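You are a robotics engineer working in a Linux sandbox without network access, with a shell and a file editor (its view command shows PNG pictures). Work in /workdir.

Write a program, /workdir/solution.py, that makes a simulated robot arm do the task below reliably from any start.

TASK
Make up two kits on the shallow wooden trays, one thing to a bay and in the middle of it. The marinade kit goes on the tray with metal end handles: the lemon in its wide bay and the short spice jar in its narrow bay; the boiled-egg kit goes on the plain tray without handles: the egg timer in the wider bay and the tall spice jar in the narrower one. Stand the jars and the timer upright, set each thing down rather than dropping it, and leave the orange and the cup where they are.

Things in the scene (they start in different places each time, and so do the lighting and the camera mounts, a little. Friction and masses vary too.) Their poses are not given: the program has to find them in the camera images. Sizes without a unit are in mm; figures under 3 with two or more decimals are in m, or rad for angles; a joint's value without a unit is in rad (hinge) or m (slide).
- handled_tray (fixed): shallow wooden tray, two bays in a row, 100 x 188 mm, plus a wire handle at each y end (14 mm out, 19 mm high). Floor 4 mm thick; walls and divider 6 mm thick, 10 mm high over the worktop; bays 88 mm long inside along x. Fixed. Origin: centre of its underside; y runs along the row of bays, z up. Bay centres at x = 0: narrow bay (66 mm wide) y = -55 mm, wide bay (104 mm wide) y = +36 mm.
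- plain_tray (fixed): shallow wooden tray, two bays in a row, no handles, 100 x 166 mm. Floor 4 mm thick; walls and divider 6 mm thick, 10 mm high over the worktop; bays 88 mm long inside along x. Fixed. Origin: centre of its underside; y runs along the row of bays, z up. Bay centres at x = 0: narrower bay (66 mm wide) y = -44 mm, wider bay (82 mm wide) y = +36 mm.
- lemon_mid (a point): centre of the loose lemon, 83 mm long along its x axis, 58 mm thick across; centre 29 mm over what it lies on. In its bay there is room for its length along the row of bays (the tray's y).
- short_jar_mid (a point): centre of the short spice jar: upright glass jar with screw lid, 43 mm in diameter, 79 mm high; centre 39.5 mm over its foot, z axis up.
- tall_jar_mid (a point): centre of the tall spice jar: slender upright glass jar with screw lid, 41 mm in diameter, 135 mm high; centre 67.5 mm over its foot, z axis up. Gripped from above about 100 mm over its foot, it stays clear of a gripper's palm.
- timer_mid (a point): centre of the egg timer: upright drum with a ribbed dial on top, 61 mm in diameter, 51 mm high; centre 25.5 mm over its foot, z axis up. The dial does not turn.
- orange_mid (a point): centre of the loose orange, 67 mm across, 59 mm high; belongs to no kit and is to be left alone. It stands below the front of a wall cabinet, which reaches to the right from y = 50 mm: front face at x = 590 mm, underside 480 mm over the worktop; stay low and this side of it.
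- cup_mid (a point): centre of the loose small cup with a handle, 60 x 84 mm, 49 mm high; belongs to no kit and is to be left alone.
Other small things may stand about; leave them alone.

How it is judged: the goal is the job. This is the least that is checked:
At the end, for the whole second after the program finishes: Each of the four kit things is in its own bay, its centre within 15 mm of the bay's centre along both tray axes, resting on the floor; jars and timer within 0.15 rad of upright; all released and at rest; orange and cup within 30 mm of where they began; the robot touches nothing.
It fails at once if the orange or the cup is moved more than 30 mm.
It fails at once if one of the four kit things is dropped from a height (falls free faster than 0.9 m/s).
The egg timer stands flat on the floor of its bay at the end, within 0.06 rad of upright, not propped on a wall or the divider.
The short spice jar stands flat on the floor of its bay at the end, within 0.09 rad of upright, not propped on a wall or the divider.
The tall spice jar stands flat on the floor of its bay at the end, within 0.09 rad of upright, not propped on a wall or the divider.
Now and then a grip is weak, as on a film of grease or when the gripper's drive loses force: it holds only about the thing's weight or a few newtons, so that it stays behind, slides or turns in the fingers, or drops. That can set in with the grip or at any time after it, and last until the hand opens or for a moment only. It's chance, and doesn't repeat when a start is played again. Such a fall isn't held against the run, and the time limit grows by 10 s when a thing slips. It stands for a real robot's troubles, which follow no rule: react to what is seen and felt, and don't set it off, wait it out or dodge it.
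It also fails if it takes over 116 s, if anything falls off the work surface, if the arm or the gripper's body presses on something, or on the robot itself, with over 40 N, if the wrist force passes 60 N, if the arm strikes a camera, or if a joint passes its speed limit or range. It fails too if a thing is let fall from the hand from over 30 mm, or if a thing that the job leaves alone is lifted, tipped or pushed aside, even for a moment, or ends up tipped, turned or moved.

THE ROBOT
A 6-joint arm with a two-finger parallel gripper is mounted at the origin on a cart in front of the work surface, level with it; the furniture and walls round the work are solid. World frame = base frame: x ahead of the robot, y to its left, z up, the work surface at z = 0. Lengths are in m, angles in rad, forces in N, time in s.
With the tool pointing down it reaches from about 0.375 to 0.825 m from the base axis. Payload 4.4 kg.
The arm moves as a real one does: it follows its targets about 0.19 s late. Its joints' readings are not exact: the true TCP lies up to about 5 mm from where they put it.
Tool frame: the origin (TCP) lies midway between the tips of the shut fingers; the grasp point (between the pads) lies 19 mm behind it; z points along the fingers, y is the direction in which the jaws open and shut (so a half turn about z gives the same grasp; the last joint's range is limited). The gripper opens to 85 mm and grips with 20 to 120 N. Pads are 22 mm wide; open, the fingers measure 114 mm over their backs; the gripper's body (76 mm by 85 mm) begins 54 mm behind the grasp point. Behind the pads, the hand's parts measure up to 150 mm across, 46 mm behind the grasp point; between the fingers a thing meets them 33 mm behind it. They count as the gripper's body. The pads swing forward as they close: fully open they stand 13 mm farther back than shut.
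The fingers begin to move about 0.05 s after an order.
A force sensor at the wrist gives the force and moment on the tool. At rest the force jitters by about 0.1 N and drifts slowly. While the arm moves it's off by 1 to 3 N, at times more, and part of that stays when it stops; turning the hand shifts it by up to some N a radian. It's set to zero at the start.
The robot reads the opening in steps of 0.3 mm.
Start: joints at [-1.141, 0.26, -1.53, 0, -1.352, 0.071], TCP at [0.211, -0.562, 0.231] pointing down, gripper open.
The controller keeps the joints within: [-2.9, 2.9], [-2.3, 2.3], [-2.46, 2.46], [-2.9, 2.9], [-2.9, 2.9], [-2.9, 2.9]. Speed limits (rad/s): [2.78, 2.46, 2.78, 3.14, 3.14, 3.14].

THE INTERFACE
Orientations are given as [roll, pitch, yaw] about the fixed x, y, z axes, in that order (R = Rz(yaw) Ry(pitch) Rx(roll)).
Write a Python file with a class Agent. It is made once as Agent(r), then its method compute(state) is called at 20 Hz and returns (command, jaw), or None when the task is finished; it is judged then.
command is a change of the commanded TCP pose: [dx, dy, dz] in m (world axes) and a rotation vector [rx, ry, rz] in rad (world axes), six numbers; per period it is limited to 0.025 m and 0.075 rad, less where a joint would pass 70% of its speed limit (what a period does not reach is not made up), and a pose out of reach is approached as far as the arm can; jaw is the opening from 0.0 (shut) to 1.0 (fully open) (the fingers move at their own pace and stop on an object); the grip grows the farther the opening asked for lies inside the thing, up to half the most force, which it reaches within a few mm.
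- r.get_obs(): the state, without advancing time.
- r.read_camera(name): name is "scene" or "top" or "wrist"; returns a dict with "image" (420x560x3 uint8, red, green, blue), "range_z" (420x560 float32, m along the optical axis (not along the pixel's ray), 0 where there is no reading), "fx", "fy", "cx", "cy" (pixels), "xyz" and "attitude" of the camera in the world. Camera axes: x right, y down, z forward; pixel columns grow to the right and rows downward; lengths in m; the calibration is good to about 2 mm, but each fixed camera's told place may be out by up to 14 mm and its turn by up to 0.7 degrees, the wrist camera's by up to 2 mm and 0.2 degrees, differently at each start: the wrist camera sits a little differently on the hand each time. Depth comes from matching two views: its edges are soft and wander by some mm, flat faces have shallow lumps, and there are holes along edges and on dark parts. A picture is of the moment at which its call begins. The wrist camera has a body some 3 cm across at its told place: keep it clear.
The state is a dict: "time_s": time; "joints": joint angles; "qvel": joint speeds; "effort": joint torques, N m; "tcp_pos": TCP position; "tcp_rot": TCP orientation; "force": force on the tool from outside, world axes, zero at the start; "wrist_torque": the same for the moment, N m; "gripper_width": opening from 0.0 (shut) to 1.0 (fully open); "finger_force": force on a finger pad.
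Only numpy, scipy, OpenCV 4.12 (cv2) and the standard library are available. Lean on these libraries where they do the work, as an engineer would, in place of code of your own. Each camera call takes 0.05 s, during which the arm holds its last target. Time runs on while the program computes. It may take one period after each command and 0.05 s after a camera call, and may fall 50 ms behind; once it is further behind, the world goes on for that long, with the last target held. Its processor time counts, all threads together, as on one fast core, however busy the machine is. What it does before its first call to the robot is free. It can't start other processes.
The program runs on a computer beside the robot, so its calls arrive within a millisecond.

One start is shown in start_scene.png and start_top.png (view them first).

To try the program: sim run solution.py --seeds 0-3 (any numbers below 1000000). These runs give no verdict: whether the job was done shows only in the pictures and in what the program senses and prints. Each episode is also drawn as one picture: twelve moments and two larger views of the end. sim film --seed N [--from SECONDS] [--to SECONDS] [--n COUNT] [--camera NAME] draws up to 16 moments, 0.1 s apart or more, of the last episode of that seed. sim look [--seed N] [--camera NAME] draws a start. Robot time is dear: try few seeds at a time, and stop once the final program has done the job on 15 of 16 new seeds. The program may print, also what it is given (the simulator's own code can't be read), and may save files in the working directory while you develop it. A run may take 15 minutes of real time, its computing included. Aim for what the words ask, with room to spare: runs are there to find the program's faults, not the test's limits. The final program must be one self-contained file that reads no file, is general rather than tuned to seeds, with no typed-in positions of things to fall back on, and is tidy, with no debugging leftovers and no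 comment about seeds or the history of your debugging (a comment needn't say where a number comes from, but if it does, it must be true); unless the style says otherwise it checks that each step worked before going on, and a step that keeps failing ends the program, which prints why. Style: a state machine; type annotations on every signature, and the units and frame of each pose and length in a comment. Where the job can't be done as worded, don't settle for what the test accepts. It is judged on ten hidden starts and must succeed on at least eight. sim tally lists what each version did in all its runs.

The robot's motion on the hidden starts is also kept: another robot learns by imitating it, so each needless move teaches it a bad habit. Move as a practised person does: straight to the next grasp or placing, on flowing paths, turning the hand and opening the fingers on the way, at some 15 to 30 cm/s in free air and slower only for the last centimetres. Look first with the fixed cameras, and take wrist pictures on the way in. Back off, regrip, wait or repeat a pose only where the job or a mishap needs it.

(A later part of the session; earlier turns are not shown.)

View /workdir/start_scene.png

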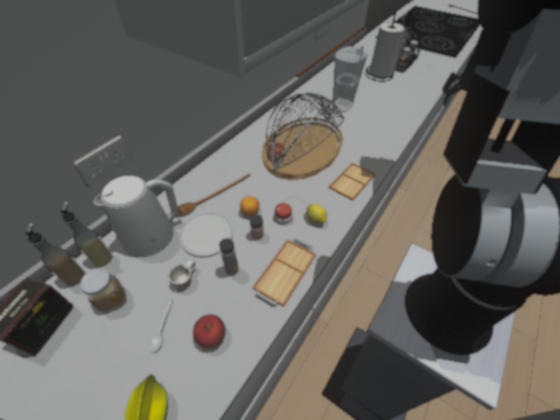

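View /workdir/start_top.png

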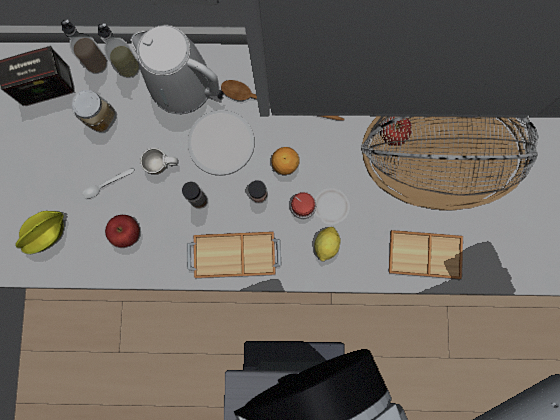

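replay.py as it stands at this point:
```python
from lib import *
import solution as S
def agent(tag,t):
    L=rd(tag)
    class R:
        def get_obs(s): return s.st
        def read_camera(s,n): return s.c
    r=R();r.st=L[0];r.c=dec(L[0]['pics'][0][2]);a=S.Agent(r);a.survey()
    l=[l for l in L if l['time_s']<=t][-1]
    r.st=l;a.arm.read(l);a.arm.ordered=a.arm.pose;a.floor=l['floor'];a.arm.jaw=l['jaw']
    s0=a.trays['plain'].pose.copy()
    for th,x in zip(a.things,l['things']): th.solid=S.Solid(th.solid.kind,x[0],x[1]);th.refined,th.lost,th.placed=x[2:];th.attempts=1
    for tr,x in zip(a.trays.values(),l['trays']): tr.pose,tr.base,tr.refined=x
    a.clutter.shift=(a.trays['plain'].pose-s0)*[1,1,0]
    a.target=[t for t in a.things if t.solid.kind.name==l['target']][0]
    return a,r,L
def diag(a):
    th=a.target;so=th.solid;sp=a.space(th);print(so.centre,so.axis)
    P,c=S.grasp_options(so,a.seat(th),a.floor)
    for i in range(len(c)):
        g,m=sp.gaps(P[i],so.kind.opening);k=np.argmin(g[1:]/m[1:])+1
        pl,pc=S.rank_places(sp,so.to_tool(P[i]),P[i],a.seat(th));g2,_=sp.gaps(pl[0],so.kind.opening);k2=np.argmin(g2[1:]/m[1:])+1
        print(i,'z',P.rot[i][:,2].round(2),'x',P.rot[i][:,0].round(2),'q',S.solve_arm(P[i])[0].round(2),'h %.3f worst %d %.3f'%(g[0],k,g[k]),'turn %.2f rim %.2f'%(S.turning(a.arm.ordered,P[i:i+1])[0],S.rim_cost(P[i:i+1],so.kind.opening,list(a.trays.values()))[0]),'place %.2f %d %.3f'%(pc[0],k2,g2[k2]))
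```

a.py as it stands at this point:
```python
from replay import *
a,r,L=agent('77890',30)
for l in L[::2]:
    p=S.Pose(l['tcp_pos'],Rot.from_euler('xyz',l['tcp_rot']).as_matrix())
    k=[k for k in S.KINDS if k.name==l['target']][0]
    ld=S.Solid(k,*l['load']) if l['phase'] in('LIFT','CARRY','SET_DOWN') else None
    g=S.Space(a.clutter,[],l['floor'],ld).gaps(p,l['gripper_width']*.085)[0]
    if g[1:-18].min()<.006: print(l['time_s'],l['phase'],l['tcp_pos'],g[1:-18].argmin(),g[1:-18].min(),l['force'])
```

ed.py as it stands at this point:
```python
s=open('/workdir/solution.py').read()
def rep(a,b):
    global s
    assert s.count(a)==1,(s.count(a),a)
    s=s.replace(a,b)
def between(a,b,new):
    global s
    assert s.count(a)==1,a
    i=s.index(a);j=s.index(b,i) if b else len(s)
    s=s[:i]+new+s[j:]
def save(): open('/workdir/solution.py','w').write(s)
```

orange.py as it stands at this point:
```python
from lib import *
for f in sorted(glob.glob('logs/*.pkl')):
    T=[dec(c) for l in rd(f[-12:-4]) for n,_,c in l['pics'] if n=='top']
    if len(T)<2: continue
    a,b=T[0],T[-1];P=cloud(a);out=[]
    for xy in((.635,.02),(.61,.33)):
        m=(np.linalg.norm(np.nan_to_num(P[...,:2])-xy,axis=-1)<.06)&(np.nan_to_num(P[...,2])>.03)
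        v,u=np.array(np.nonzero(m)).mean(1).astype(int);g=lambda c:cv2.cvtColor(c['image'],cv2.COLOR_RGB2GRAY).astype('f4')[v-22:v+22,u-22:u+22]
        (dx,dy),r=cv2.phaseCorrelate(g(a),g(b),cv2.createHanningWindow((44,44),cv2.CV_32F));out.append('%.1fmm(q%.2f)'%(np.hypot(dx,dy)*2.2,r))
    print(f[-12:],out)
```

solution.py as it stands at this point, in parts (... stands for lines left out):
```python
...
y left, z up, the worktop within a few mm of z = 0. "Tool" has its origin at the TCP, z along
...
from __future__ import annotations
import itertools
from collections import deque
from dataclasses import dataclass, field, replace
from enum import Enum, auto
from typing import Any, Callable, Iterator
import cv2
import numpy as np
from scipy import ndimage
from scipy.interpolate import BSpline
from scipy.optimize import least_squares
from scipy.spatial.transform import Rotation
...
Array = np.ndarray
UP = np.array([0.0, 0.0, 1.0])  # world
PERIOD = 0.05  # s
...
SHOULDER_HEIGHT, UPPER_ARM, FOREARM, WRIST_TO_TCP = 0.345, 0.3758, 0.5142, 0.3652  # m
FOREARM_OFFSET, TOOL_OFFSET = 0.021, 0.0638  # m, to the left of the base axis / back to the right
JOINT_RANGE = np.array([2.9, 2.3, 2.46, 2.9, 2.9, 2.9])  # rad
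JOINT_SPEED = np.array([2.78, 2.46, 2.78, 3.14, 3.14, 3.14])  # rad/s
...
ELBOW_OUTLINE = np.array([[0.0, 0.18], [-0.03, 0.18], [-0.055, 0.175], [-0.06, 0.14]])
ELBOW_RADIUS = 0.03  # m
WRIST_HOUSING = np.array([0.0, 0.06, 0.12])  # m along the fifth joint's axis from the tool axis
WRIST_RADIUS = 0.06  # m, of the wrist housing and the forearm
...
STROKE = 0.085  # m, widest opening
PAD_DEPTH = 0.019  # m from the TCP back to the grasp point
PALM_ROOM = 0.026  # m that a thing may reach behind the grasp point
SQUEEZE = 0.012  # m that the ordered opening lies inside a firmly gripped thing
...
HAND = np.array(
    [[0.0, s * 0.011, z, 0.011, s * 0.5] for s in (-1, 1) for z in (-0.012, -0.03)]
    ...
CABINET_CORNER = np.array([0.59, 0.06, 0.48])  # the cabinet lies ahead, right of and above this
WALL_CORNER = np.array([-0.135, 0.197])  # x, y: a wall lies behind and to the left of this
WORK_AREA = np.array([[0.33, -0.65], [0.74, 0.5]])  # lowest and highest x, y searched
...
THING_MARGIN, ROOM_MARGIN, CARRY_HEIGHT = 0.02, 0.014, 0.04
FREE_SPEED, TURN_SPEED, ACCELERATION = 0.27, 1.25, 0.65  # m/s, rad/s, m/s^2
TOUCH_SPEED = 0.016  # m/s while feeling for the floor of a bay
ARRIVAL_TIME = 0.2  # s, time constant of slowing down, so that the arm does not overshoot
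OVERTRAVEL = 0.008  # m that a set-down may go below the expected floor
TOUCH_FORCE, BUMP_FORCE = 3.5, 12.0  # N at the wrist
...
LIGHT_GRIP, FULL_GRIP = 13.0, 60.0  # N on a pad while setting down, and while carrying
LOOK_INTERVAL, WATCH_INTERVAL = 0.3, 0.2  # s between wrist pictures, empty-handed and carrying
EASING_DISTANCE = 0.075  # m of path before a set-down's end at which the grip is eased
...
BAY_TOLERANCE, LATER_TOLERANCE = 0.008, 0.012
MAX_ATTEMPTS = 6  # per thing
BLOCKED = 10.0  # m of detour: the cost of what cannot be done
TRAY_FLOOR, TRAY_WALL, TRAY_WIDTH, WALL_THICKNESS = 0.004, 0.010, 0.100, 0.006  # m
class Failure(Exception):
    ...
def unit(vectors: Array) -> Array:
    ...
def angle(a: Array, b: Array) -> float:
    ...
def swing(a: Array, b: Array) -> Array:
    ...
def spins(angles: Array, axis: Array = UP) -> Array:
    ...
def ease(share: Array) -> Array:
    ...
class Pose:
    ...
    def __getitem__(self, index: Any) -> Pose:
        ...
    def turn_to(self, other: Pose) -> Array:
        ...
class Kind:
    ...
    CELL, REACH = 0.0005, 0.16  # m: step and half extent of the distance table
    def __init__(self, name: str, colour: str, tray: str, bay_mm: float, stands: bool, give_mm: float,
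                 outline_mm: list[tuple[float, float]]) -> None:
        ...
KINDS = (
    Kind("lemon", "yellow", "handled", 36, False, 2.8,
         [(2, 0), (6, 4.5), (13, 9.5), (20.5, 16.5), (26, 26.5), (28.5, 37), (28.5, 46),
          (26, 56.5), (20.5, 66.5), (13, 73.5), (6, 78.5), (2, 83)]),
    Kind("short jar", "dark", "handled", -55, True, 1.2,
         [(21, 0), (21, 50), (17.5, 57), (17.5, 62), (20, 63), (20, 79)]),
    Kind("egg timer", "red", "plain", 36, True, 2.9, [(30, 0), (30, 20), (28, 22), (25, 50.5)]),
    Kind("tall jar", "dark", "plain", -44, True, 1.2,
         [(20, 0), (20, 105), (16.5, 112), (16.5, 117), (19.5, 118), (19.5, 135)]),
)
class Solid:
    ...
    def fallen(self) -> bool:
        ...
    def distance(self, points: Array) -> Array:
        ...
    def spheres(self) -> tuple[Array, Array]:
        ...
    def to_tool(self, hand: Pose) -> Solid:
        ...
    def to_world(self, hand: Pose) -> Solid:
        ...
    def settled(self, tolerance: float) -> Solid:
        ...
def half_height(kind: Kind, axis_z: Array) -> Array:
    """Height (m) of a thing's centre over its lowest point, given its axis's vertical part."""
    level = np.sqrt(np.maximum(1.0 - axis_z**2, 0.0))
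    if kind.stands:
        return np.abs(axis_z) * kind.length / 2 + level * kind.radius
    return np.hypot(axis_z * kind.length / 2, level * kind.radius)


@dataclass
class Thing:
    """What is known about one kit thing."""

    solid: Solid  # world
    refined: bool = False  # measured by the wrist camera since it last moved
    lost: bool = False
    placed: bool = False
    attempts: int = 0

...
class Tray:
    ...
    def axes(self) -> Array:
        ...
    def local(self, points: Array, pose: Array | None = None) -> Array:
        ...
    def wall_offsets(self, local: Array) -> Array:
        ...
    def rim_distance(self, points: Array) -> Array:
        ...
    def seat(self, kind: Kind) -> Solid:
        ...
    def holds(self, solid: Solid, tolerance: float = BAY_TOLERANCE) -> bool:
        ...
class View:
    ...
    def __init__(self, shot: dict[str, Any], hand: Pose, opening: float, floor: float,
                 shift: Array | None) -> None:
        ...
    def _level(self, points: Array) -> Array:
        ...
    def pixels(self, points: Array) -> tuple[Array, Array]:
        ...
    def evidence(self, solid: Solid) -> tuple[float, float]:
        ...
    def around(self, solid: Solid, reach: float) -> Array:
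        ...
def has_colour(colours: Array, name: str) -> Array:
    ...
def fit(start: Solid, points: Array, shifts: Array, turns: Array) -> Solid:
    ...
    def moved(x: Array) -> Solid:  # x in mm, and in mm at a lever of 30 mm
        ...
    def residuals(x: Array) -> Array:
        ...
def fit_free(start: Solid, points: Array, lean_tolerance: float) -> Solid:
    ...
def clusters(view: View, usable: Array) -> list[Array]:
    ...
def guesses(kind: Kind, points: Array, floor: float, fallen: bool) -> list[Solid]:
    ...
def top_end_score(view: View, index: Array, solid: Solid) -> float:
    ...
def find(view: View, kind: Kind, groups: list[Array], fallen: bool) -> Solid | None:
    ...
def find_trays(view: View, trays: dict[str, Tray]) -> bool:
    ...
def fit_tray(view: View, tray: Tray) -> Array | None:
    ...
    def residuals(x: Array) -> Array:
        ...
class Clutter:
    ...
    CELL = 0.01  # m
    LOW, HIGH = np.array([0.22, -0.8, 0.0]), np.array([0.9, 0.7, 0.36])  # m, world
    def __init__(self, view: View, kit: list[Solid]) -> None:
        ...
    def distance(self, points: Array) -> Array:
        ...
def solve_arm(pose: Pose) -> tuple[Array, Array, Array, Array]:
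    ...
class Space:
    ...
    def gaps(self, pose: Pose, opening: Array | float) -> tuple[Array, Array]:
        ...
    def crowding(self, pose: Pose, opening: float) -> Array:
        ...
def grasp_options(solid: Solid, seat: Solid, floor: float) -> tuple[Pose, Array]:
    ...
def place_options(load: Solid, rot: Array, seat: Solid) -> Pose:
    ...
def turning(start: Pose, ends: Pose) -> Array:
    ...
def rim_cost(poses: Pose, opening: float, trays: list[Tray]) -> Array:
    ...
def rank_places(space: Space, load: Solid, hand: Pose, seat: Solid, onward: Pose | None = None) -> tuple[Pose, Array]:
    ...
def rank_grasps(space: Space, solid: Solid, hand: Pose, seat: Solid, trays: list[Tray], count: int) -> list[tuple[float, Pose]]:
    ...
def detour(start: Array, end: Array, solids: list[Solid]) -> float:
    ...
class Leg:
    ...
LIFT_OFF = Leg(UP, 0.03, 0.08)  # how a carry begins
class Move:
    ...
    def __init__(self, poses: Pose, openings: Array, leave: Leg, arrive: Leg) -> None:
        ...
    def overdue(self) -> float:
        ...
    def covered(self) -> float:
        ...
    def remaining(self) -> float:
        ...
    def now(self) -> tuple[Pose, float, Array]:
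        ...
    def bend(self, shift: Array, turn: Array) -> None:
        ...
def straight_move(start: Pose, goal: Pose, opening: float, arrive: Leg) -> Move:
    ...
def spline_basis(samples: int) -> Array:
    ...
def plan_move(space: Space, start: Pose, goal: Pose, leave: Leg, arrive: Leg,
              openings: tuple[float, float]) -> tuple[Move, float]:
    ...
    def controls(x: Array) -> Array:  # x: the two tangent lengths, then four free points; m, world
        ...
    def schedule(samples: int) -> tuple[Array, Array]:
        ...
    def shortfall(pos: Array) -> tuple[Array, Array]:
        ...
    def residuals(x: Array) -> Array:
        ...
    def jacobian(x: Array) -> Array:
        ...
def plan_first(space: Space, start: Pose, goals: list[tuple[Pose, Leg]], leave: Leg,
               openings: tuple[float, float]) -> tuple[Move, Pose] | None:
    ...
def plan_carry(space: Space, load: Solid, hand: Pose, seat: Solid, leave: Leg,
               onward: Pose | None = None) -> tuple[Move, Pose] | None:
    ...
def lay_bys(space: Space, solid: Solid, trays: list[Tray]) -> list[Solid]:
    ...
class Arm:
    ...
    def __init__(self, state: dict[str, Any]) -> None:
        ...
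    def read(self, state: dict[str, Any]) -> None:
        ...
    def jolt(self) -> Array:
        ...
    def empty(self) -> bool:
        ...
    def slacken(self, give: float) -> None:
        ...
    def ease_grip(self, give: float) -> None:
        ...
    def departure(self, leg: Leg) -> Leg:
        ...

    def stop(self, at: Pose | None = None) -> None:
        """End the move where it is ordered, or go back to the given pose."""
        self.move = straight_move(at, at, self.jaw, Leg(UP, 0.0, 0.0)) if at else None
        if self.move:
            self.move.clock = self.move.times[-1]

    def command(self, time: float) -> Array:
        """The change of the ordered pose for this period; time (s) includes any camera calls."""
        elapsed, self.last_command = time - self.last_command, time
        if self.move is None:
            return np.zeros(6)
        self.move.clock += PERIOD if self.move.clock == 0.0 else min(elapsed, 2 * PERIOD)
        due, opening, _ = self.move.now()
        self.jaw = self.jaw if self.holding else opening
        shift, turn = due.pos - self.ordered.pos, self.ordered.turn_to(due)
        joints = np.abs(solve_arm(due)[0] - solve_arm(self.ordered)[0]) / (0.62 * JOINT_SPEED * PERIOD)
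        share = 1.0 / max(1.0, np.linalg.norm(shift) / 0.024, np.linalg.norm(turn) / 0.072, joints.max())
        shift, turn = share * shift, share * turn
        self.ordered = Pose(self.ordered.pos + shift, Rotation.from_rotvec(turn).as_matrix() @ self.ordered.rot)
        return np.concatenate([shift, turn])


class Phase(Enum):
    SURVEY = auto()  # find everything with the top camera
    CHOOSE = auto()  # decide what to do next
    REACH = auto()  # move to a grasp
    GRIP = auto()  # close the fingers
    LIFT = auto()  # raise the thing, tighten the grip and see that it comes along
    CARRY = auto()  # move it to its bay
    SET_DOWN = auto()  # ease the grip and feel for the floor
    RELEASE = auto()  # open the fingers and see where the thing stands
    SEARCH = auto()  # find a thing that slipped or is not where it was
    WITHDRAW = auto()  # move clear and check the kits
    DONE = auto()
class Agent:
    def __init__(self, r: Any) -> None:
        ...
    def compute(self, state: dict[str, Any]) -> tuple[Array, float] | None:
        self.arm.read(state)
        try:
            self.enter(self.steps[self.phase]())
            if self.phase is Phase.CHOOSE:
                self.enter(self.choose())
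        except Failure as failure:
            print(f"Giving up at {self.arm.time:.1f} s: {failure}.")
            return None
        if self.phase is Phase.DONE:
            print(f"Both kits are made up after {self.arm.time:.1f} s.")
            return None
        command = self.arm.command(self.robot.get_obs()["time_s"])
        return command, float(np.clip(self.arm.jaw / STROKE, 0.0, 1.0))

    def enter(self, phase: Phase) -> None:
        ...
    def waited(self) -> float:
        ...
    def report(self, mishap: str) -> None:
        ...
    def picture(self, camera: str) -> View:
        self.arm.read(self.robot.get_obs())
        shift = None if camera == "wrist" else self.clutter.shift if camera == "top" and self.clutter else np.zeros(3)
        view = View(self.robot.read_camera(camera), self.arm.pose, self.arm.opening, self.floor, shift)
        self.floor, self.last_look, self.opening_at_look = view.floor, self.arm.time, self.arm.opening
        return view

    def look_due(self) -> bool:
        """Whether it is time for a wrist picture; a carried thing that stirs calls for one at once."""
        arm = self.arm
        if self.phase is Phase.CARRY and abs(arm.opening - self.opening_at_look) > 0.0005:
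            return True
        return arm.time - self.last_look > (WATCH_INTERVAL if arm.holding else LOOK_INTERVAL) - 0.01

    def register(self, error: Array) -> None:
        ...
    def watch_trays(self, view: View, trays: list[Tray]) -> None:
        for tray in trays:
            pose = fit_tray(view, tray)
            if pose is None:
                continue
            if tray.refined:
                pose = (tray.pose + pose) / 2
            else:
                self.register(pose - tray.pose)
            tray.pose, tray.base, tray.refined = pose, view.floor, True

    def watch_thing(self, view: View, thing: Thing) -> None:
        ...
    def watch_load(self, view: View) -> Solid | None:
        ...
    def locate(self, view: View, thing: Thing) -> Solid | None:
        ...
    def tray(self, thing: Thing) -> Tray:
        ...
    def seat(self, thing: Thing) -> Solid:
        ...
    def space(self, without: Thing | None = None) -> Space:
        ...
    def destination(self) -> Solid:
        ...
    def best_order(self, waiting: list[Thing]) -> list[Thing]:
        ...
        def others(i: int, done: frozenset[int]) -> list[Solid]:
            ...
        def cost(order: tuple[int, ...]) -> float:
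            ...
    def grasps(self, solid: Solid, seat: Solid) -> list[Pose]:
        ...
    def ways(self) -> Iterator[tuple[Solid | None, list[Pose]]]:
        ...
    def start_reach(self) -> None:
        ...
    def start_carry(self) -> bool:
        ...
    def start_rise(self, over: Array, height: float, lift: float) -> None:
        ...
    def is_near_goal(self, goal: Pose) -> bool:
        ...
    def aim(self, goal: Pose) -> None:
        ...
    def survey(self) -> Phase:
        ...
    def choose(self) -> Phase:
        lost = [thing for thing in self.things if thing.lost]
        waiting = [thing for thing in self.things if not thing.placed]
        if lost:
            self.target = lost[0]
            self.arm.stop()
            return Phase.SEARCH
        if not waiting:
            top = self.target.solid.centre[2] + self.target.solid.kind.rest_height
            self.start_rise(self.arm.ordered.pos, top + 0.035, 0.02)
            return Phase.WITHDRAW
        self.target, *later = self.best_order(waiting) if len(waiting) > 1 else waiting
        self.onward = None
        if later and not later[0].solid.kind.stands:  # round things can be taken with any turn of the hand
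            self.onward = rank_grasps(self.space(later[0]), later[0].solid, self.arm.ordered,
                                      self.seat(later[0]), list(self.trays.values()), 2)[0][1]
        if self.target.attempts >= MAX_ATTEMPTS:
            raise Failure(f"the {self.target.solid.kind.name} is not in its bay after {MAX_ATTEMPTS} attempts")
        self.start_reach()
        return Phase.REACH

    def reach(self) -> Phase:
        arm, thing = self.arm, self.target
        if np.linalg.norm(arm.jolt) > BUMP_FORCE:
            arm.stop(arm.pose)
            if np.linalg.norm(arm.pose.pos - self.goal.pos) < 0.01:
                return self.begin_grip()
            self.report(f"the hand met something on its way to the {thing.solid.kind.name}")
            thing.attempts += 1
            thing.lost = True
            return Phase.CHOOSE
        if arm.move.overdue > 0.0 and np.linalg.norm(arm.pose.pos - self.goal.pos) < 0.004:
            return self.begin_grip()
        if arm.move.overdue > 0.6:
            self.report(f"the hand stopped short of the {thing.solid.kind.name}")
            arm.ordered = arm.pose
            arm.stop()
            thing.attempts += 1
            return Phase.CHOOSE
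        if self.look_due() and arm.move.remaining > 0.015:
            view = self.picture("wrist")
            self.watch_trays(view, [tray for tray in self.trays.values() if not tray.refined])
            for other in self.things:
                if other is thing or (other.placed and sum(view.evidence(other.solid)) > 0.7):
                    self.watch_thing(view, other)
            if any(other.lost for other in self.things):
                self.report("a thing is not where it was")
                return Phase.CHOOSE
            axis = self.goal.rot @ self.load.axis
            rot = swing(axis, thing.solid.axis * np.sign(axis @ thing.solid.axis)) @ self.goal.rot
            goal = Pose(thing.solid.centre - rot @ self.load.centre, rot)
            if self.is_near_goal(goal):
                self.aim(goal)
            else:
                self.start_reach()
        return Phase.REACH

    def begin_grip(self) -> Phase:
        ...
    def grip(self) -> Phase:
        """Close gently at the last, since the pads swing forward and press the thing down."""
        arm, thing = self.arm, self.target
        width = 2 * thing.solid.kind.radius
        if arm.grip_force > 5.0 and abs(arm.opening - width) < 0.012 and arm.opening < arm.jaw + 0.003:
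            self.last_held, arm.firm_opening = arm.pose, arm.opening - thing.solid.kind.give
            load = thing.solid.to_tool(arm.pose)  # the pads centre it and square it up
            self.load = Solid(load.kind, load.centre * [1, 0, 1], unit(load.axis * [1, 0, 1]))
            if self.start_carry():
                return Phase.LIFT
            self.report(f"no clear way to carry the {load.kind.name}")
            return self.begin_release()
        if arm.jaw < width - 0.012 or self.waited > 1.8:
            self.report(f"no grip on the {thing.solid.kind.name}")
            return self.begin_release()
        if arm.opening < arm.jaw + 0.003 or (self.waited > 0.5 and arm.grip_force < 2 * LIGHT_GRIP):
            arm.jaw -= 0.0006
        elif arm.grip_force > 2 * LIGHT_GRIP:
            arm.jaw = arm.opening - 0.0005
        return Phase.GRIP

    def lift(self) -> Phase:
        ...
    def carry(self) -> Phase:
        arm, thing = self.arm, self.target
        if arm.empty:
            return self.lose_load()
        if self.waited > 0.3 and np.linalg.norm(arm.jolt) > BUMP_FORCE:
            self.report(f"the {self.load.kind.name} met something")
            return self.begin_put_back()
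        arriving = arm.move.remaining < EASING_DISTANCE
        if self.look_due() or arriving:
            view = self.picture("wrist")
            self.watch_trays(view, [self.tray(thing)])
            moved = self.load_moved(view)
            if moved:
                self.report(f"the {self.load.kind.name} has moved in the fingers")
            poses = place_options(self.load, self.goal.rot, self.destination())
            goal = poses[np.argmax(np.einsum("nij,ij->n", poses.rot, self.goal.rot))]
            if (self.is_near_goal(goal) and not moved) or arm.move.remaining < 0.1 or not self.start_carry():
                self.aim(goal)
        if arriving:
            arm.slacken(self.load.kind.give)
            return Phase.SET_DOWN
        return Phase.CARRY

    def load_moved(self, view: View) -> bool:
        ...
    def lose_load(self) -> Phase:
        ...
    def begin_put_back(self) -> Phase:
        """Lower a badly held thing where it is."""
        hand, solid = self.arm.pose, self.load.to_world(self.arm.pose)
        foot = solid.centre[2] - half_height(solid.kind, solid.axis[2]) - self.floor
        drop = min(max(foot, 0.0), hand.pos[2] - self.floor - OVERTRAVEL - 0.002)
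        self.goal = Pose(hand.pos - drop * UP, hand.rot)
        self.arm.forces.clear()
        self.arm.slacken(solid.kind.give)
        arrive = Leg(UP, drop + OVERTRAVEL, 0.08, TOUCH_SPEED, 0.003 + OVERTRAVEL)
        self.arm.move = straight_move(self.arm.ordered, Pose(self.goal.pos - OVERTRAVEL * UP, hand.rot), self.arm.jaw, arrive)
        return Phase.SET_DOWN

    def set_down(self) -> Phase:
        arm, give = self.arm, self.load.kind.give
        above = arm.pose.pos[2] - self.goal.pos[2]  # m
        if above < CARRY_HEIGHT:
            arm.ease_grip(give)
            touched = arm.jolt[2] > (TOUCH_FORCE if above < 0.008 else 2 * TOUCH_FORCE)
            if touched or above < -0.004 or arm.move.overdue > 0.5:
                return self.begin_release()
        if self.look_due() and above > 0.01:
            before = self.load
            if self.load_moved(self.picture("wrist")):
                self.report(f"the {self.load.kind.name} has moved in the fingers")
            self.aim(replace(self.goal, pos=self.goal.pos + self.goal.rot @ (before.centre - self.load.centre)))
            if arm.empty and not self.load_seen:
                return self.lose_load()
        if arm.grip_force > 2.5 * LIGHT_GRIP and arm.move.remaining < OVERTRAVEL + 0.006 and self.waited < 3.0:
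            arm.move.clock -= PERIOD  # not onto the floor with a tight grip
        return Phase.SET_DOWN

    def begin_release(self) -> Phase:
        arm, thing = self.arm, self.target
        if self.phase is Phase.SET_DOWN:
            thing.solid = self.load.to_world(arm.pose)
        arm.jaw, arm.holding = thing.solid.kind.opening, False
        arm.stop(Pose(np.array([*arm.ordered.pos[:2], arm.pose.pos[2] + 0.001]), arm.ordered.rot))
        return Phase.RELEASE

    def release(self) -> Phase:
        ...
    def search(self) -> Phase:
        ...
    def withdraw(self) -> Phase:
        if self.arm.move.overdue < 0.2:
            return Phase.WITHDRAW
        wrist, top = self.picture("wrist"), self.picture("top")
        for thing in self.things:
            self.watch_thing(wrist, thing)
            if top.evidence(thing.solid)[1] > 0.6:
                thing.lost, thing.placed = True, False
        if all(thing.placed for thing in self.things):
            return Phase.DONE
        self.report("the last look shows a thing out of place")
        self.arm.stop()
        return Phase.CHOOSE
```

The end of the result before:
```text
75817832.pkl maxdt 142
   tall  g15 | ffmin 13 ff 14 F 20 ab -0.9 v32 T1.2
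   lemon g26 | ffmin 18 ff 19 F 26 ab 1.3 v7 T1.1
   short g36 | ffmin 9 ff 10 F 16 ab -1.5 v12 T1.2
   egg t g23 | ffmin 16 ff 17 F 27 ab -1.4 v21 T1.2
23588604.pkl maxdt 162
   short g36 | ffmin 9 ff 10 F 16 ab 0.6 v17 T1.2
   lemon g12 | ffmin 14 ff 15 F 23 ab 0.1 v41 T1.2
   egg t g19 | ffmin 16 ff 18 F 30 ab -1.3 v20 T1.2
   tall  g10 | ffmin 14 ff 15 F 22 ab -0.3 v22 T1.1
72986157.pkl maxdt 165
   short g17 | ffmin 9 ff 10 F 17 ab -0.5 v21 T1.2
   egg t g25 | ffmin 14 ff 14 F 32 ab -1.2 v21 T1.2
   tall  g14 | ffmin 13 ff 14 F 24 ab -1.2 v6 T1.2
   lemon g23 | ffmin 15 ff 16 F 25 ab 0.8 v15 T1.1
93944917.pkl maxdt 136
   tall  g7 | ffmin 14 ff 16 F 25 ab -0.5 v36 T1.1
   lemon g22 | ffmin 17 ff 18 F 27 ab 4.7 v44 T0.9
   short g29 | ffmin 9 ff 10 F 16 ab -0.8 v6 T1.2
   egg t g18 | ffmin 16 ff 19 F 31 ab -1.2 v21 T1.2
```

```bash
cd /workdir; cat > a.py <<'E'
from replay import *
for f in sorted(glob.glob('logs/*.pkl')):
    a,r,L=agent(f[-12:-4],99);n,st,c=L[-1]['pics'][-1];r.st=st;r.c=dec(c);v=a.picture('top')
    print([np.round(v.evidence(t.solid),2) for t in a.things],[[round(l['time_s'],1) for l in L if l['trays'][k][2]][0] for k in (0,1)])
E
python3 a.py | sed 's/array//g'
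python3 - <<'E'
from ed import *
rep("            arm.jaw -= 0.0006\n","            arm.jaw -= thing.solid.kind.give / 3.5\n")
rep('''        drop = min(max(foot, 0.0), hand.pos[2]''','''        if foot < 0.003:  # it has stayed behind
            self.target.solid = solid
            return self.begin_release()
        drop = min(foot, hand.pos[2]''')
rep('''            if touched or above < -0.004 or arm.move.overdue > 0.5:
                return self.begin_release()
''','''            if touched or above < -0.004 or arm.move.overdue > 0.5:
                self.target.solid = self.load.to_world(arm.pose)
                return self.begin_release()
        elif arm.move.overdue > 1.0:
            raise Failure(f"the arm does not lower the {self.load.kind.name}")
''')
rep('''        if self.phase is Phase.SET_DOWN:
            thing.solid = self.load.to_world(arm.pose)
''','')
rep('''            moved = self.load_moved(view)
''','''            moved = self.load_moved(view)
            if not self.load_seen and arm.grip_force < 1.0:
                return self.lose_load()
''')
rep('''            if pose is None:
                continue
''','''            if pose is None:
                tray.base = tray.base if tray.refined else view.floor
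                continue
''')
rep('''    def command(self, time: float) -> Array:
        """The change of the ordered pose for this period; time (s) includes any camera calls."""
        elapsed, self.last_command = time - self.last_command, time
''','''    def command(self, time: float) -> Array:
        """The change of the ordered pose that brings it to where the move is at the time (s)."""
        elapsed, self.last_command = time - self.last_command, time
''')
rep('''        command = self.arm.command(self.robot.get_obs()["time_s"])
        return command,''','''        # A picture holds the arm for a period: run half of that ahead before it, to keep the pace even.
        now = self.robot.get_obs()["time_s"]
        looking = self.phase in (Phase.REACH, Phase.CARRY, Phase.SET_DOWN) and self.look_due(now + PERIOD)
        after_look = now - self.last_look < 1.9 * PERIOD
        command = self.arm.command(now + PERIOD / 2 * (int(looking) - int(after_look)))
        return command,''')
rep('''    def look_due(self) -> bool:
        """Whether it is time for a wrist picture; a carried thing that stirs calls for one at once."""''','''    def look_due(self, time: float) -> bool:
        """Whether a wrist picture is due at the time (s); a carried thing that stirs calls for one at once."""''')
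rep("return arm.time - self.last_look > (WATCH","return time - self.last_look > (WATCH")
s2=s if False else None
import ed
ed.s=ed.s.replace("self.look_due()","self.look_due(arm.time)")
rep("            self.start_rise(self.arm.ordered.pos, top + 0.035, 0.02)","            hand = self.arm.ordered.pos\n            self.start_rise(hand, max(top + 0.035, hand[2] + 0.03), 0.02)")
rep('''            if top.evidence(thing.solid)[1] > 0.6:
                thing.lost, thing.placed = True, False
''','''            if not thing.doubted and top.evidence(thing.solid)[1] > 0.7:
                thing.lost, thing.placed, thing.doubted = True, False, True
''')
rep('''    placed: bool = False
''','''    placed: bool = False
    doubted: bool = False  # the top camera has once missed it in its bay; the wrist camera then decides
''')
save()
E
sed -n '/^class Arm/,$p' solution.py; awk 'length>120' solution.py | wc -l
```

```text
[([0.99, 0.  ]), ([0.66, 0.06]), ([0., 0.]), ([0., 0.])] [11.4, 1.3]
[([0.87, 0.06]), ([0.53, 0.13]), ([0.81, 0.  ]), ([0.07, 0.  ])] [6.5, 1.0]
[([0., 0.]), ([0.39, 0.14]), ([0.77, 0.01]), ([0.67, 0.13])] [1.3, 11.6]
[([0.89, 0.04]), ([0.57, 0.14]), ([0., 0.]), ([0.01, 0.  ])] [12.8, 1.0]
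class Arm:
    """Keeps the readings and the ordered pose, and turns a Move into commands."""

    def __init__(self, state: dict[str, Any]) -> None:
        self.forces: deque[Array] = deque(maxlen=8)  # N, world
        self.firm_opening = STROKE  # m at which the present load was last held with the full grip
        self.read(state)
        self.ordered = self.pose
        self.jaw = STROKE  # m, ordered opening
        self.holding = False  # the opening then follows the grip, not the move
        self.eased_at = -np.inf  # s, when the grip was last adjusted towards LIGHT_GRIP
        self.move: Move | None = None
        self.last_command = self.time  # s

    def read(self, state: dict[str, Any]) -> None:
        self.time = float(state["time_s"])
        self.pose = Pose(np.array(state["tcp_pos"]), Rotation.from_euler("xyz", state["tcp_rot"]).as_matrix())
        self.opening = STROKE * float(state["gripper_width"])  # m
        self.grip_force = float(state["finger_force"])
        if self.grip_force > 0.85 * FULL_GRIP:
            self.firm_opening = self.opening
        self.forces.append(np.array(state["force"]))

    @property
    def jolt(self) -> Array:
        """Recent change of the force on the tool (N, world), which leaves out the sensor's drift."""
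        return self.forces[-1] - np.median(list(self.forces)[:4], axis=0)

    @property
    def empty(self) -> bool:
        """The fingers have closed to their order without meeting anything."""
        return self.opening < self.jaw + 0.002 and self.grip_force < 1.0

    def slacken(self, give: float) -> None:
        """Go most of the way from the full to the light grip on a thing of that give (m)."""
        self.jaw, self.eased_at = self.firm_opening + 0.6 * give, self.time

    def ease_grip(self, give: float) -> None:
        """Go one step towards the light grip on a thing of that give (m), once the last step has told."""
        if self.time - self.eased_at < 2.9 * PERIOD:
            return
        self.eased_at = self.time
        excess = min(self.grip_force, FULL_GRIP) - LIGHT_GRIP
        if excess > 0.4 * LIGHT_GRIP:
            self.jaw = max(self.jaw, self.opening - 0.0001) + 0.8 * give * excess / FULL_GRIP
        elif excess < -0.6 * LIGHT_GRIP and self.jaw > self.opening - 0.0006:
            self.jaw -= 0.0004

    def departure(self, leg: Leg) -> Leg:
        """How the next move begins: by the given leg from rest, else by going on as the arm goes."""
        velocity = self.move.now()[2] if self.move else np.zeros(3)
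        speed = float(np.linalg.norm(velocity))
        return Leg(unit(velocity), 0.0, speed, speed) if speed > 0.01 else leg

    def stop(self, at: Pose | None = None) -> None:
        """End the move where it is ordered, or go back to the given pose."""
        self.move = straight_move(at, at, self.jaw, Leg(UP, 0.0, 0.0)) if at else None
        if self.move:
            self.move.clock = self.move.times[-1]

    def command(self, time: float) -> Array:
        """The change of the ordered pose that brings it to where the move is at the time (s)."""
        elapsed, self.last_command = time - self.last_command, time
        if self.move is None:
            return np.zeros(6)
        self.move.clock += PERIOD if self.move.clock == 0.0 else min(elapsed, 2 * PERIOD)
        due, opening, _ = self.move.now()
        self.jaw = self.jaw if self.holding else opening
        shift, turn = due.pos - self.ordered.pos, self.ordered.turn_to(due)
        joints = np.abs(solve_arm(due)[0] - solve_arm(self.ordered)[0]) / (0.62 * JOINT_SPEED * PERIOD)
        share = 1.0 / max(1.0, np.linalg.norm(shift) / 0.024, np.linalg.norm(turn) / 0.072, joints.max())
        shift, turn = share * shift, share * turn
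        self.ordered = Pose(self.ordered.pos + shift, Rotation.from_rotvec(turn).as_matrix() @ self.ordered.rot)
        return np.concatenate([shift, turn])


class Phase(Enum):
    SURVEY = auto()  # find everything with the top camera
    CHOOSE = auto()  # decide what to do next
    REACH = auto()  # move to a grasp
    GRIP = auto()  # close the fingers
    LIFT = auto()  # raise the thing, tighten the grip and see that it comes along
    CARRY = auto()  # move it to its bay
    SET_DOWN = auto()  # ease the grip and feel for the floor
    RELEASE = auto()  # open the fingers and see where the thing stands
    SEARCH = auto()  # find a thing that slipped or is not where it was
    WITHDRAW = auto()  # move clear and check the kits
    DONE = auto()


class Agent:
    def __init__(self, r: Any) -> None:
        self.robot = r
        self.arm = Arm(r.get_obs())
        self.trays = {"handled": Tray(0.188, -0.019, True), "plain": Tray(0.166, -0.008, False)}
        self.things: list[Thing] = []
        self.clutter: Clutter | None = None
        self.floor = 0.0  # m, world z of the worktop as last seen from the wrist
        self.target: Thing | None = None
        self.load: Solid | None = None  # tool frame: the target as it is, or will be, held
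        self.lay_by: Solid | None = None  # world: where the target is to be laid instead of its bay
        self.onward: Pose | None = None  # the grasp after the target's, if its turn is not free
        self.load_seen = False  # the last wrist picture showed it in the hand
        self.goal = self.arm.pose  # the grasp or the placing that is being moved to
        self.last_held = self.arm.pose  # where the hand was when last known to hold the target
        self.last_look = -np.inf  # s
        self.opening_at_look = STROKE  # m
        self.tries = 0  # within the present phase
        self.phase, self.entered = Phase.SURVEY, self.arm.time
        self.steps: dict[Phase, Callable[[], Phase]] = {
            Phase.SURVEY: self.survey, Phase.CHOOSE: self.choose, Phase.REACH: self.reach,
            Phase.GRIP: self.grip, Phase.LIFT: self.lift, Phase.CARRY: self.carry,
            Phase.SET_DOWN: self.set_down, Phase.RELEASE: self.release, Phase.SEARCH: self.search,
            Phase.WITHDRAW: self.withdraw,
        }

    def compute(self, state: dict[str, Any]) -> tuple[Array, float] | None:
        self.arm.read(state)
        try:
            self.enter(self.steps[self.phase]())
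            if self.phase is Phase.CHOOSE:
                self.enter(self.choose())
        except Failure as failure:
            print(f"Giving up at {self.arm.time:.1f} s: {failure}.")
            return None
        if self.phase is Phase.DONE:
            print(f"Both kits are made up after {self.arm.time:.1f} s.")
            return None
        # A picture holds the arm for a period: run half of that ahead before it, to keep the pace even.
        now = self.robot.get_obs()["time_s"]
        looking = self.phase in (Phase.REACH, Phase.CARRY, Phase.SET_DOWN) and self.look_due(now + PERIOD)
        after_look = now - self.last_look < 1.9 * PERIOD
        command = self.arm.command(now + PERIOD / 2 * (int(looking) - int(after_look)))
        return command, float(np.clip(self.arm.jaw / STROKE, 0.0, 1.0))

    def enter(self, phase: Phase) -> None:
        if phase is not self.phase:
            self.phase, self.entered, self.tries = phase, self.arm.time, 0

    @property
    def waited(self) -> float:
        """Time (s) spent in the present phase."""
        return self.arm.time - self.entered

    def report(self, mishap: str) -> None:
        print(f"{self.arm.time:.1f} s: {mishap}.")

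    # ----- looking -----

    def picture(self, camera: str) -> View:
        self.arm.read(self.robot.get_obs())
        shift = None if camera == "wrist" else self.clutter.shift if camera == "top" and self.clutter else np.zeros(3)
        view = View(self.robot.read_camera(camera), self.arm.pose, self.arm.opening, self.floor, shift)
        self.floor, self.last_look, self.opening_at_look = view.floor, self.arm.time, self.arm.opening
        return view

    def look_due(self, time: float) -> bool:
        """Whether a wrist picture is due at the time (s); a carried thing that stirs calls for one at once."""
        arm = self.arm
        if self.phase is Phase.CARRY and abs(arm.opening - self.opening_at_look) > 0.0005:
            return True
        return time - self.last_look > (WATCH_INTERVAL if arm.holding else LOOK_INTERVAL) - 0.01

    def register(self, error: Array) -> None:
        """Apply an error of the top camera (m, world) to all that only it has seen."""
        error = error * [1, 1, 0]
        self.clutter.shift = self.clutter.shift + error
        for tray in self.trays.values():
            if not tray.refined:
                tray.pose = tray.pose + error
        for thing in self.things:
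            if not thing.refined and thing.attempts == 0:
                thing.solid = replace(thing.solid, centre=thing.solid.centre + error)

    def watch_trays(self, view: View, trays: list[Tray]) -> None:
        for tray in trays:
            pose = fit_tray(view, tray)
            if pose is None:
                tray.base = tray.base if tray.refined else view.floor
                continue
            if tray.refined:
                pose = (tray.pose + pose) / 2
            else:
                self.register(pose - tray.pose)
            tray.pose, tray.base, tray.refined = pose, view.floor, True

    def watch_thing(self, view: View, thing: Thing) -> None:
        """Measure a loose thing again if it is in the picture; mark it lost if it is plainly gone."""
        untouched = thing.attempts == 0
        points = view.around(thing.solid, 0.012 if thing.refined else 0.03)
        solid = fit_free(thing.solid, points, 0.3 if untouched else 0.07) if len(points) > 100 else thing.solid
        confirmed, refuted = view.evidence(solid)
        if confirmed > 0.3 and refuted < 0.2 * confirmed:
            if untouched and not thing.refined:
                self.register(solid.centre - thing.solid.centre)
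            thing.solid, thing.refined = solid, True
            thing.placed = thing.placed and self.tray(thing).holds(solid, LATER_TOLERANCE)
        elif refuted > 0.5 and any(tray.refined for tray in self.trays.values()):
            thing.lost, thing.placed = True, False

    def watch_load(self, view: View) -> Solid | None:
        """The pose (tool frame) of the thing in the hand, or None if it cannot be made out."""
        hand = self.arm.pose
        expected = self.load.to_world(hand)
        for drop in (0.0, 0.015, 0.03):  # m
            start = replace(expected, centre=expected.centre - drop * UP)
            points = view.around(start, 0.015)
            if len(points) > 60:
                solid = fit(start, points, hand.rot.T[[0, 2]], hand.rot.T[[1]])
                confirmed, refuted = view.evidence(solid)
                if confirmed > 0.2 and refuted < 0.15 * confirmed:
                    return solid.to_tool(hand)
        return None

    def locate(self, view: View, thing: Thing) -> Solid | None:
        """Look for a lost thing among what neither the clutter nor the other things explain."""
        usable = view.height > 0.02
        points = view.points[usable]
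        unexplained = self.clutter.distance(points) > 2 * view.tolerance
        for solid in self.space(thing).solids:
            unexplained &= solid.distance(points) > 1.5 * view.tolerance
        usable[usable] = unexplained
        return find(view, thing.solid.kind, clusters(view, usable), fallen=True)

    # ----- planning -----

    def tray(self, thing: Thing) -> Tray:
        return self.trays[thing.solid.kind.tray]

    def seat(self, thing: Thing) -> Solid:
        return self.tray(thing).seat(thing.solid.kind)

    def space(self, without: Thing | None = None) -> Space:
        solids = [thing.solid for thing in self.things if thing is not without and not thing.lost]
        return Space(self.clutter, solids, self.floor)

    def destination(self) -> Solid:
        return self.lay_by or self.seat(self.target)

    def best_order(self, waiting: list[Thing]) -> list[Thing]:
        """The order of fetching that needs least travel, climbing and squeezing in."""
        hand, trays = self.arm.ordered, list(self.trays.values())
        fetches: dict[tuple[int, frozenset[int]], float] = {}

        def others(i: int, done: frozenset[int]) -> list[Solid]:
            fixed = [thing.solid for thing in self.things if thing.placed]
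            return fixed + [self.seat(t) if j in done else t.solid for j, t in enumerate(waiting) if j != i]

        def cost(order: tuple[int, ...]) -> float:
            total, at = 0.0, hand.pos
            for step, i in enumerate(order):
                done, solid, seat = frozenset(order[:step]), waiting[i].solid, self.seat(waiting[i])
                solids = others(i, done)
                if (i, done) not in fetches:
                    taken = any(other.distance(seat.spheres()[0]).min() < solid.kind.radius + 0.003 for other in solids)
                    best = rank_grasps(Space(self.clutter, solids, self.floor), solid, hand, seat, trays, 1)
                    fetches[i, done] = min(best[0][0], BLOCKED) + 2 * BLOCKED * taken + detour(solid.centre, seat.centre, solids)
                total += fetches[i, done] + (detour(at, solid.centre, solids) + np.linalg.norm((at - solid.centre)[:2])) / 2
                at = seat.centre
            return total

        return [waiting[i] for i in min(itertools.permutations(range(len(waiting))), key=cost)]

    def grasps(self, solid: Solid, seat: Solid) -> list[Pose]:
        """Grasps of the target at that pose, best first; if it has fallen, only such as reach the seat."""
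        space = self.space(self.target)
        ranked = rank_grasps(space, solid, self.arm.ordered, seat, list(self.trays.values()), 20 if solid.fallen else 4)
        poses = (pose for cost, pose in ranked[:5] if cost < BLOCKED)
        if solid.fallen:
            poses = itertools.islice((p for p in poses if plan_carry(space, solid.to_tool(p), p, seat, LIFT_OFF)), 2)
        return list(poses)

    def ways(self) -> Iterator[tuple[Solid | None, list[Pose]]]:
        """Lay-by and grasps for the target: straight to its bay, else turned round on the worktop first."""
        solid, seat = self.target.solid, self.seat(self.target)
        yield None, self.grasps(solid, seat)
        if solid.fallen:
            for spot in lay_bys(self.space(self.target), solid, list(self.trays.values()))[:16]:
                grasps = self.grasps(solid, spot)
                if grasps and self.grasps(spot, seat):
                    yield spot, grasps

    def start_reach(self) -> None:
        hand, solid = self.arm.ordered, self.target.solid
        low = hand.pos[2] < 0.2
        away = unit(UP - hand.rot[:, 2]) if low else unit((solid.centre - hand.pos) * [1, 1, 0])
< truncated lines 291-301 >
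... self.goal), self.lay_by = plan, lay_by
                self.load = solid.to_tool(self.goal)
                return
        raise Failure(f"there is no clear way to fetch the {solid.kind.name}")

    def start_carry(self) -> bool:
        """Plan the way from here to the load's destination; False if there is none."""
        plan = plan_carry(self.space(self.target), self.load, self.arm.ordered, self.destination(),
                          self.arm.departure(LIFT_OFF), self.onward)
        if plan:
            self.arm.move, self.goal = plan
        return plan is not None

    def start_rise(self, over: Array, height: float, lift: float) -> None:
        """Move the hand, pointing down, to about height (m) over a point (m, world), straight up for lift (m) first."""
        hand, space = self.arm.ordered, self.space()
        offsets = np.array([[x, y, z] for x in np.arange(-0.2, 0.13, 0.02) for y in (-0.05, 0.0, 0.05) for z in (0.0, 0.03)])
        rots = np.repeat([swing(hand.rot[:, 2], -UP) @ hand.rot], len(offsets), axis=0)
        poses = Pose(np.array([*over[:2], self.floor + height]) + offsets, rots)
        poses = poses[np.argsort(np.linalg.norm(offsets, axis=1) + space.crowding(poses, self.arm.jaw))]
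        goals = [(poses[i], Leg(unit(hand.pos - poses.pos[i]), 0.0, 0.0)) for i in range(3)]
        for leave in (Leg(unit(UP - hand.rot[:, 2]), lift, 0.15), Leg(UP, lift / 4, 0.15)):
            plan = plan_first(space, hand, goals, self.arm.departure(leave), (self.arm.jaw,) * 2)
            if plan:
                self.arm.move = plan[0]
                return
        raise Failure("there is no clear way up for the hand")

    def is_near_goal(self, goal: Pose) -> bool:
        return bool(np.linalg.norm(goal.pos - self.goal.pos) < 0.01 and np.linalg.norm(self.goal.turn_to(goal)) < 0.3)

    def aim(self, goal: Pose) -> None:
        """Ease the present move over to a changed goal."""
        self.arm.move.bend(goal.pos - self.goal.pos, self.goal.turn_to(goal))
        self.goal = goal

    # ----- the phases -----

    def survey(self) -> Phase:
        view = self.picture("top")
        groups = clusters(view, np.ones(len(view.points), bool))
        solids = [find(view, kind, groups, fallen=False) for kind in KINDS]
        missing = [kind.name for kind, solid in zip(KINDS, solids) if solid is None]
        missing += [] if find_trays(view, self.trays) else ["trays"]
        if missing:
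            self.tries += 1
            if self.tries >= MAX_ATTEMPTS:
                raise Failure(f"the top camera does not show the {', '.join(missing)}")
            return Phase.SURVEY
        self.things = [Thing(replace(solid, centre=np.array([*solid.centre[:2], solid.kind.rest_height])))
                       for solid in solids]
        self.clutter = Clutter(view, solids)
        return Phase.CHOOSE

    def choose(self) -> Phase:
        lost = [thing for thing in self.things if thing.lost]
        waiting = [thing for thing in self.things if not thing.placed]
        if lost:
            self.target = lost[0]
            self.arm.stop()
            return Phase.SEARCH
        if not waiting:
            top = self.target.solid.centre[2] + self.target.solid.kind.rest_height
            hand = self.arm.ordered.pos
            self.start_rise(hand, max(top + 0.035, hand[2] + 0.03), 0.02)
            return Phase.WITHDRAW
        self.target, *later = self.best_order(waiting) if len(waiting) > 1 else waiting
        self.onward = None
        if later and not later[0].solid.kind.stands:  # round things can be taken with any turn of the hand
            self.onward = rank_grasps(self.space(later[0]), later[0].solid, self.arm.ordered,
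                                      self.seat(later[0]), list(self.trays.values()), 2)[0][1]
        if self.target.attempts >= MAX_ATTEMPTS:
            raise Failure(f"the {self.target.solid.kind.name} is not in its bay after {MAX_ATTEMPTS} attempts")
        self.start_reach()
        return Phase.REACH

    def reach(self) -> Phase:
        arm, thing = self.arm, self.target
        if np.linalg.norm(arm.jolt) > BUMP_FORCE:
            arm.stop(arm.pose)
            if np.linalg.norm(arm.pose.pos - self.goal.pos) < 0.01:
                return self.begin_grip()
            self.report(f"the hand met something on its way to the {thing.solid.kind.name}")
            thing.attempts += 1
            thing.lost = True
            return Phase.CHOOSE
        if arm.move.overdue > 0.0 and np.linalg.norm(arm.pose.pos - self.goal.pos) < 0.004:
            return self.begin_grip()
        if arm.move.overdue > 0.6:
            self.report(f"the hand stopped short of the {thing.solid.kind.name}")
            arm.ordered = arm.pose
            arm.stop()
            thing.attempts += 1
            return Phase.CHOOSE
        if self.look_due(arm.time) and arm.move.remaining > 0.015:
            view = self.picture("wrist")
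            self.watch_trays(view, [tray for tray in self.trays.values() if not tray.refined])
            for other in self.things:
                if other is thing or (other.placed and sum(view.evidence(other.solid)) > 0.7):
                    self.watch_thing(view, other)
            if any(other.lost for other in self.things):
                self.report("a thing is not where it was")
                return Phase.CHOOSE
            axis = self.goal.rot @ self.load.axis
            rot = swing(axis, thing.solid.axis * np.sign(axis @ thing.solid.axis)) @ self.goal.rot
            goal = Pose(thing.solid.centre - rot @ self.load.centre, rot)
            if self.is_near_goal(goal):
                self.aim(goal)
            else:
                self.start_reach()
        return Phase.REACH

    def begin_grip(self) -> Phase:
        self.target.attempts += 1
        self.arm.stop()
        self.arm.jaw, self.arm.holding = 2 * self.target.solid.kind.radius + 0.002, True
        return Phase.GRIP

    def grip(self) -> Phase:
        """Close gently at the last, since the pads swing forward and press the thing down."""
        arm, thing = self.arm, self.target
        width = 2 * thing.solid.kind.radius
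        if arm.grip_force > 5.0 and abs(arm.opening - width) < 0.012 and arm.opening < arm.jaw + 0.003:
            self.last_held, arm.firm_opening = arm.pose, arm.opening - thing.solid.kind.give
            load = thing.solid.to_tool(arm.pose)  # the pads centre it and square it up
            self.load = Solid(load.kind, load.centre * [1, 0, 1], unit(load.axis * [1, 0, 1]))
            if self.start_carry():
                return Phase.LIFT
            self.report(f"no clear way to carry the {load.kind.name}")
            return self.begin_release()
        if arm.jaw < width - 0.012 or self.waited > 1.8:
            self.report(f"no grip on the {thing.solid.kind.name}")
            return self.begin_release()
        if arm.opening < arm.jaw + 0.003 or (self.waited > 0.5 and arm.grip_force < 2 * LIGHT_GRIP):
            arm.jaw -= thing.solid.kind.give / 3.5
        elif arm.grip_force > 2 * LIGHT_GRIP:
            arm.jaw = arm.opening - 0.0005
        return Phase.GRIP

    def lift(self) -> Phase:
        arm = self.arm
        risen = arm.pose.pos[2] - self.last_held.pos[2]  # m
        if risen > 0.001 and arm.jaw > arm.opening - 0.003 and arm.grip_force > 1.0:
            arm.jaw = arm.opening - SQUEEZE
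        if risen < 0.008 and self.waited < 1.0:
            return Phase.LIFT
        if arm.empty:
            return self.lose_load()
        if self.load_moved(self.picture("wrist")) or arm.grip_force < LIGHT_GRIP:
            self.report(f"the grip on the {self.load.kind.name} does not hold")
            return self.begin_put_back()
        return Phase.CARRY

    def carry(self) -> Phase:
        arm, thing = self.arm, self.target
        if arm.empty:
            return self.lose_load()
        if self.waited > 0.3 and np.linalg.norm(arm.jolt) > BUMP_FORCE:
            self.report(f"the {self.load.kind.name} met something")
            return self.begin_put_back()
        arriving = arm.move.remaining < EASING_DISTANCE
        if self.look_due(arm.time) or arriving:
            view = self.picture("wrist")
            self.watch_trays(view, [self.tray(thing)])
            moved = self.load_moved(view)
            if not self.load_seen and arm.grip_force < 1.0:
                return self.lose_load()
            if moved:
                self.report(f"the {self.load.kind.name} has moved in the fingers")
            poses = place_options(self.load, self.goal.rot, self.destination())
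            goal = poses[np.argmax(np.einsum("nij,ij->n", poses.rot, self.goal.rot))]
            if (self.is_near_goal(goal) and not moved) or arm.move.remaining < 0.1 or not self.start_carry():
                self.aim(goal)
        if arriving:
            arm.slacken(self.load.kind.give)
            return Phase.SET_DOWN
        return Phase.CARRY

    def load_moved(self, view: View) -> bool:
        """Keep track of how the thing is held; True if it has slid or turned more than a little."""
        seen = self.watch_load(view)
        self.load_seen = seen is not None
        if seen is None:
            return False
        self.last_held = self.arm.pose
        slid = np.linalg.norm(seen.centre - self.load.centre)  # m
        turned = angle(seen.axis, self.load.axis) > (0.09 if seen.kind.stands else 0.35)
        if turned or slid > 0.0025:
            self.load = replace(seen, axis=seen.axis if turned else self.load.axis)
        return bool(turned or slid > 0.006)

    def lose_load(self) -> Phase:
        arm, thing = self.arm, self.target
        self.report(f"the {self.load.kind.name} slipped out of the fingers")
        thing.solid, thing.lost = self.load.to_world(self.last_held), True
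        arm.jaw, arm.holding = self.load.kind.opening, False
        return Phase.CHOOSE

    def begin_put_back(self) -> Phase:
        """Lower a badly held thing where it is."""
        hand, solid = self.arm.pose, self.load.to_world(self.arm.pose)
        foot = solid.centre[2] - half_height(solid.kind, solid.axis[2]) - self.floor
        if foot < 0.003:  # it has stayed behind
            self.target.solid = solid
            return self.begin_release()
        drop = min(foot, hand.pos[2] - self.floor - OVERTRAVEL - 0.002)
        self.goal = Pose(hand.pos - drop * UP, hand.rot)
        self.arm.forces.clear()
        self.arm.slacken(solid.kind.give)
        arrive = Leg(UP, drop + OVERTRAVEL, 0.08, TOUCH_SPEED, 0.003 + OVERTRAVEL)
        self.arm.move = straight_move(self.arm.ordered, Pose(self.goal.pos - OVERTRAVEL * UP, hand.rot), self.arm.jaw, arrive)
        return Phase.SET_DOWN

    def set_down(self) -> Phase:
        arm, give = self.arm, self.load.kind.give
        above = arm.pose.pos[2] - self.goal.pos[2]  # m
        if above < CARRY_HEIGHT:
            arm.ease_grip(give)
            touched = arm.jolt[2] > (TOUCH_FORCE if above < 0.008 else 2 * TOUCH_FORCE)
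            if touched or above < -0.004 or arm.move.overdue > 0.5:
                self.target.solid = self.load.to_world(arm.pose)
                return self.begin_release()
        elif arm.move.overdue > 1.0:
            raise Failure(f"the arm does not lower the {self.load.kind.name}")
        if self.look_due(arm.time) and above > 0.01:
            before = self.load
            if self.load_moved(self.picture("wrist")):
                self.report(f"the {self.load.kind.name} has moved in the fingers")
            self.aim(replace(self.goal, pos=self.goal.pos + self.goal.rot @ (before.centre - self.load.centre)))
            if arm.empty and not self.load_seen:
                return self.lose_load()
        if arm.grip_force > 2.5 * LIGHT_GRIP and arm.move.remaining < OVERTRAVEL + 0.006 and self.waited < 3.0:
            arm.move.clock -= PERIOD  # not onto the floor with a tight grip
        return Phase.SET_DOWN

    def begin_release(self) -> Phase:
        arm, thing = self.arm, self.target
        arm.jaw, arm.holding = thing.solid.kind.opening, False
        arm.stop(Pose(np.array([*arm.ordered.pos[:2], arm.pose.pos[2] + 0.001]), arm.ordered.rot))
        return Phase.RELEASE

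    def release(self) -> Phase:
        arm, thing = self.arm, self.target
        if arm.opening < arm.jaw - 0.006:
            if self.waited > 2.0:
                raise Failure("the fingers do not open")
            return Phase.RELEASE
        view = self.picture("wrist")
        thing.refined = False
        self.watch_thing(view, thing)
        leaning = thing.solid.kind.stands and angle(thing.solid.axis, UP) > 0.1
        thing.lost = leaning or not thing.refined  # a leaning thing needs a better look
        thing.placed = not thing.lost and self.tray(thing).holds(thing.solid)
        arm.stop()
        arm.forces.clear()
        return Phase.CHOOSE

    def search(self) -> Phase:
        """Look from where the hand is, then from above; the fixed cameras tell where else to look."""
        arm, thing = self.arm, self.target
        if self.waited < 0.3 or not self.look_due(arm.time):
            return Phase.SEARCH
        solid = self.locate(self.picture("wrist"), thing)
        if solid is not None:
            at_rest = np.linalg.norm(solid.centre - thing.solid.centre) < 0.003 and abs(solid.axis @ thing.solid.axis) > 0.98
            thing.solid = solid
            if not at_rest and self.waited < 15.0:
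                return Phase.SEARCH
            thing.lost, thing.refined, thing.placed = False, True, self.tray(thing).holds(solid)
            return Phase.CHOOSE
        if arm.move is not None and arm.move.overdue < 0.2:
            return Phase.SEARCH
        self.tries += 1
        if self.tries > MAX_ATTEMPTS:
            raise Failure(f"the {thing.solid.kind.name} is nowhere to be seen")
        spot = thing.solid.centre
        if self.tries > 1:
            sighting = self.locate(self.picture("top"), thing) or self.locate(self.picture("scene"), thing)
            aside = np.array([0.48, (0.15, -0.3)[self.tries % 2], 0.0])  # m, world: the arm hides another part
            spot = sighting.centre if sighting else aside
        self.start_rise(spot, 0.18, 0.04 if self.tries == 1 else 0.002)
        return Phase.SEARCH

    def withdraw(self) -> Phase:
        if self.arm.move.overdue < 0.2:
            return Phase.WITHDRAW
        wrist, top = self.picture("wrist"), self.picture("top")
        for thing in self.things:
            self.watch_thing(wrist, thing)
            if not thing.doubted and top.evidence(thing.solid)[1] > 0.7:
                thing.lost, thing.placed, thing.doubted = True, False, True
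        if all(thing.placed for thing in self.things):
            return Phase.DONE
        self.report("the last look shows a thing out of place")
        self.arm.stop()
        return Phase.CHOOSE
14
```

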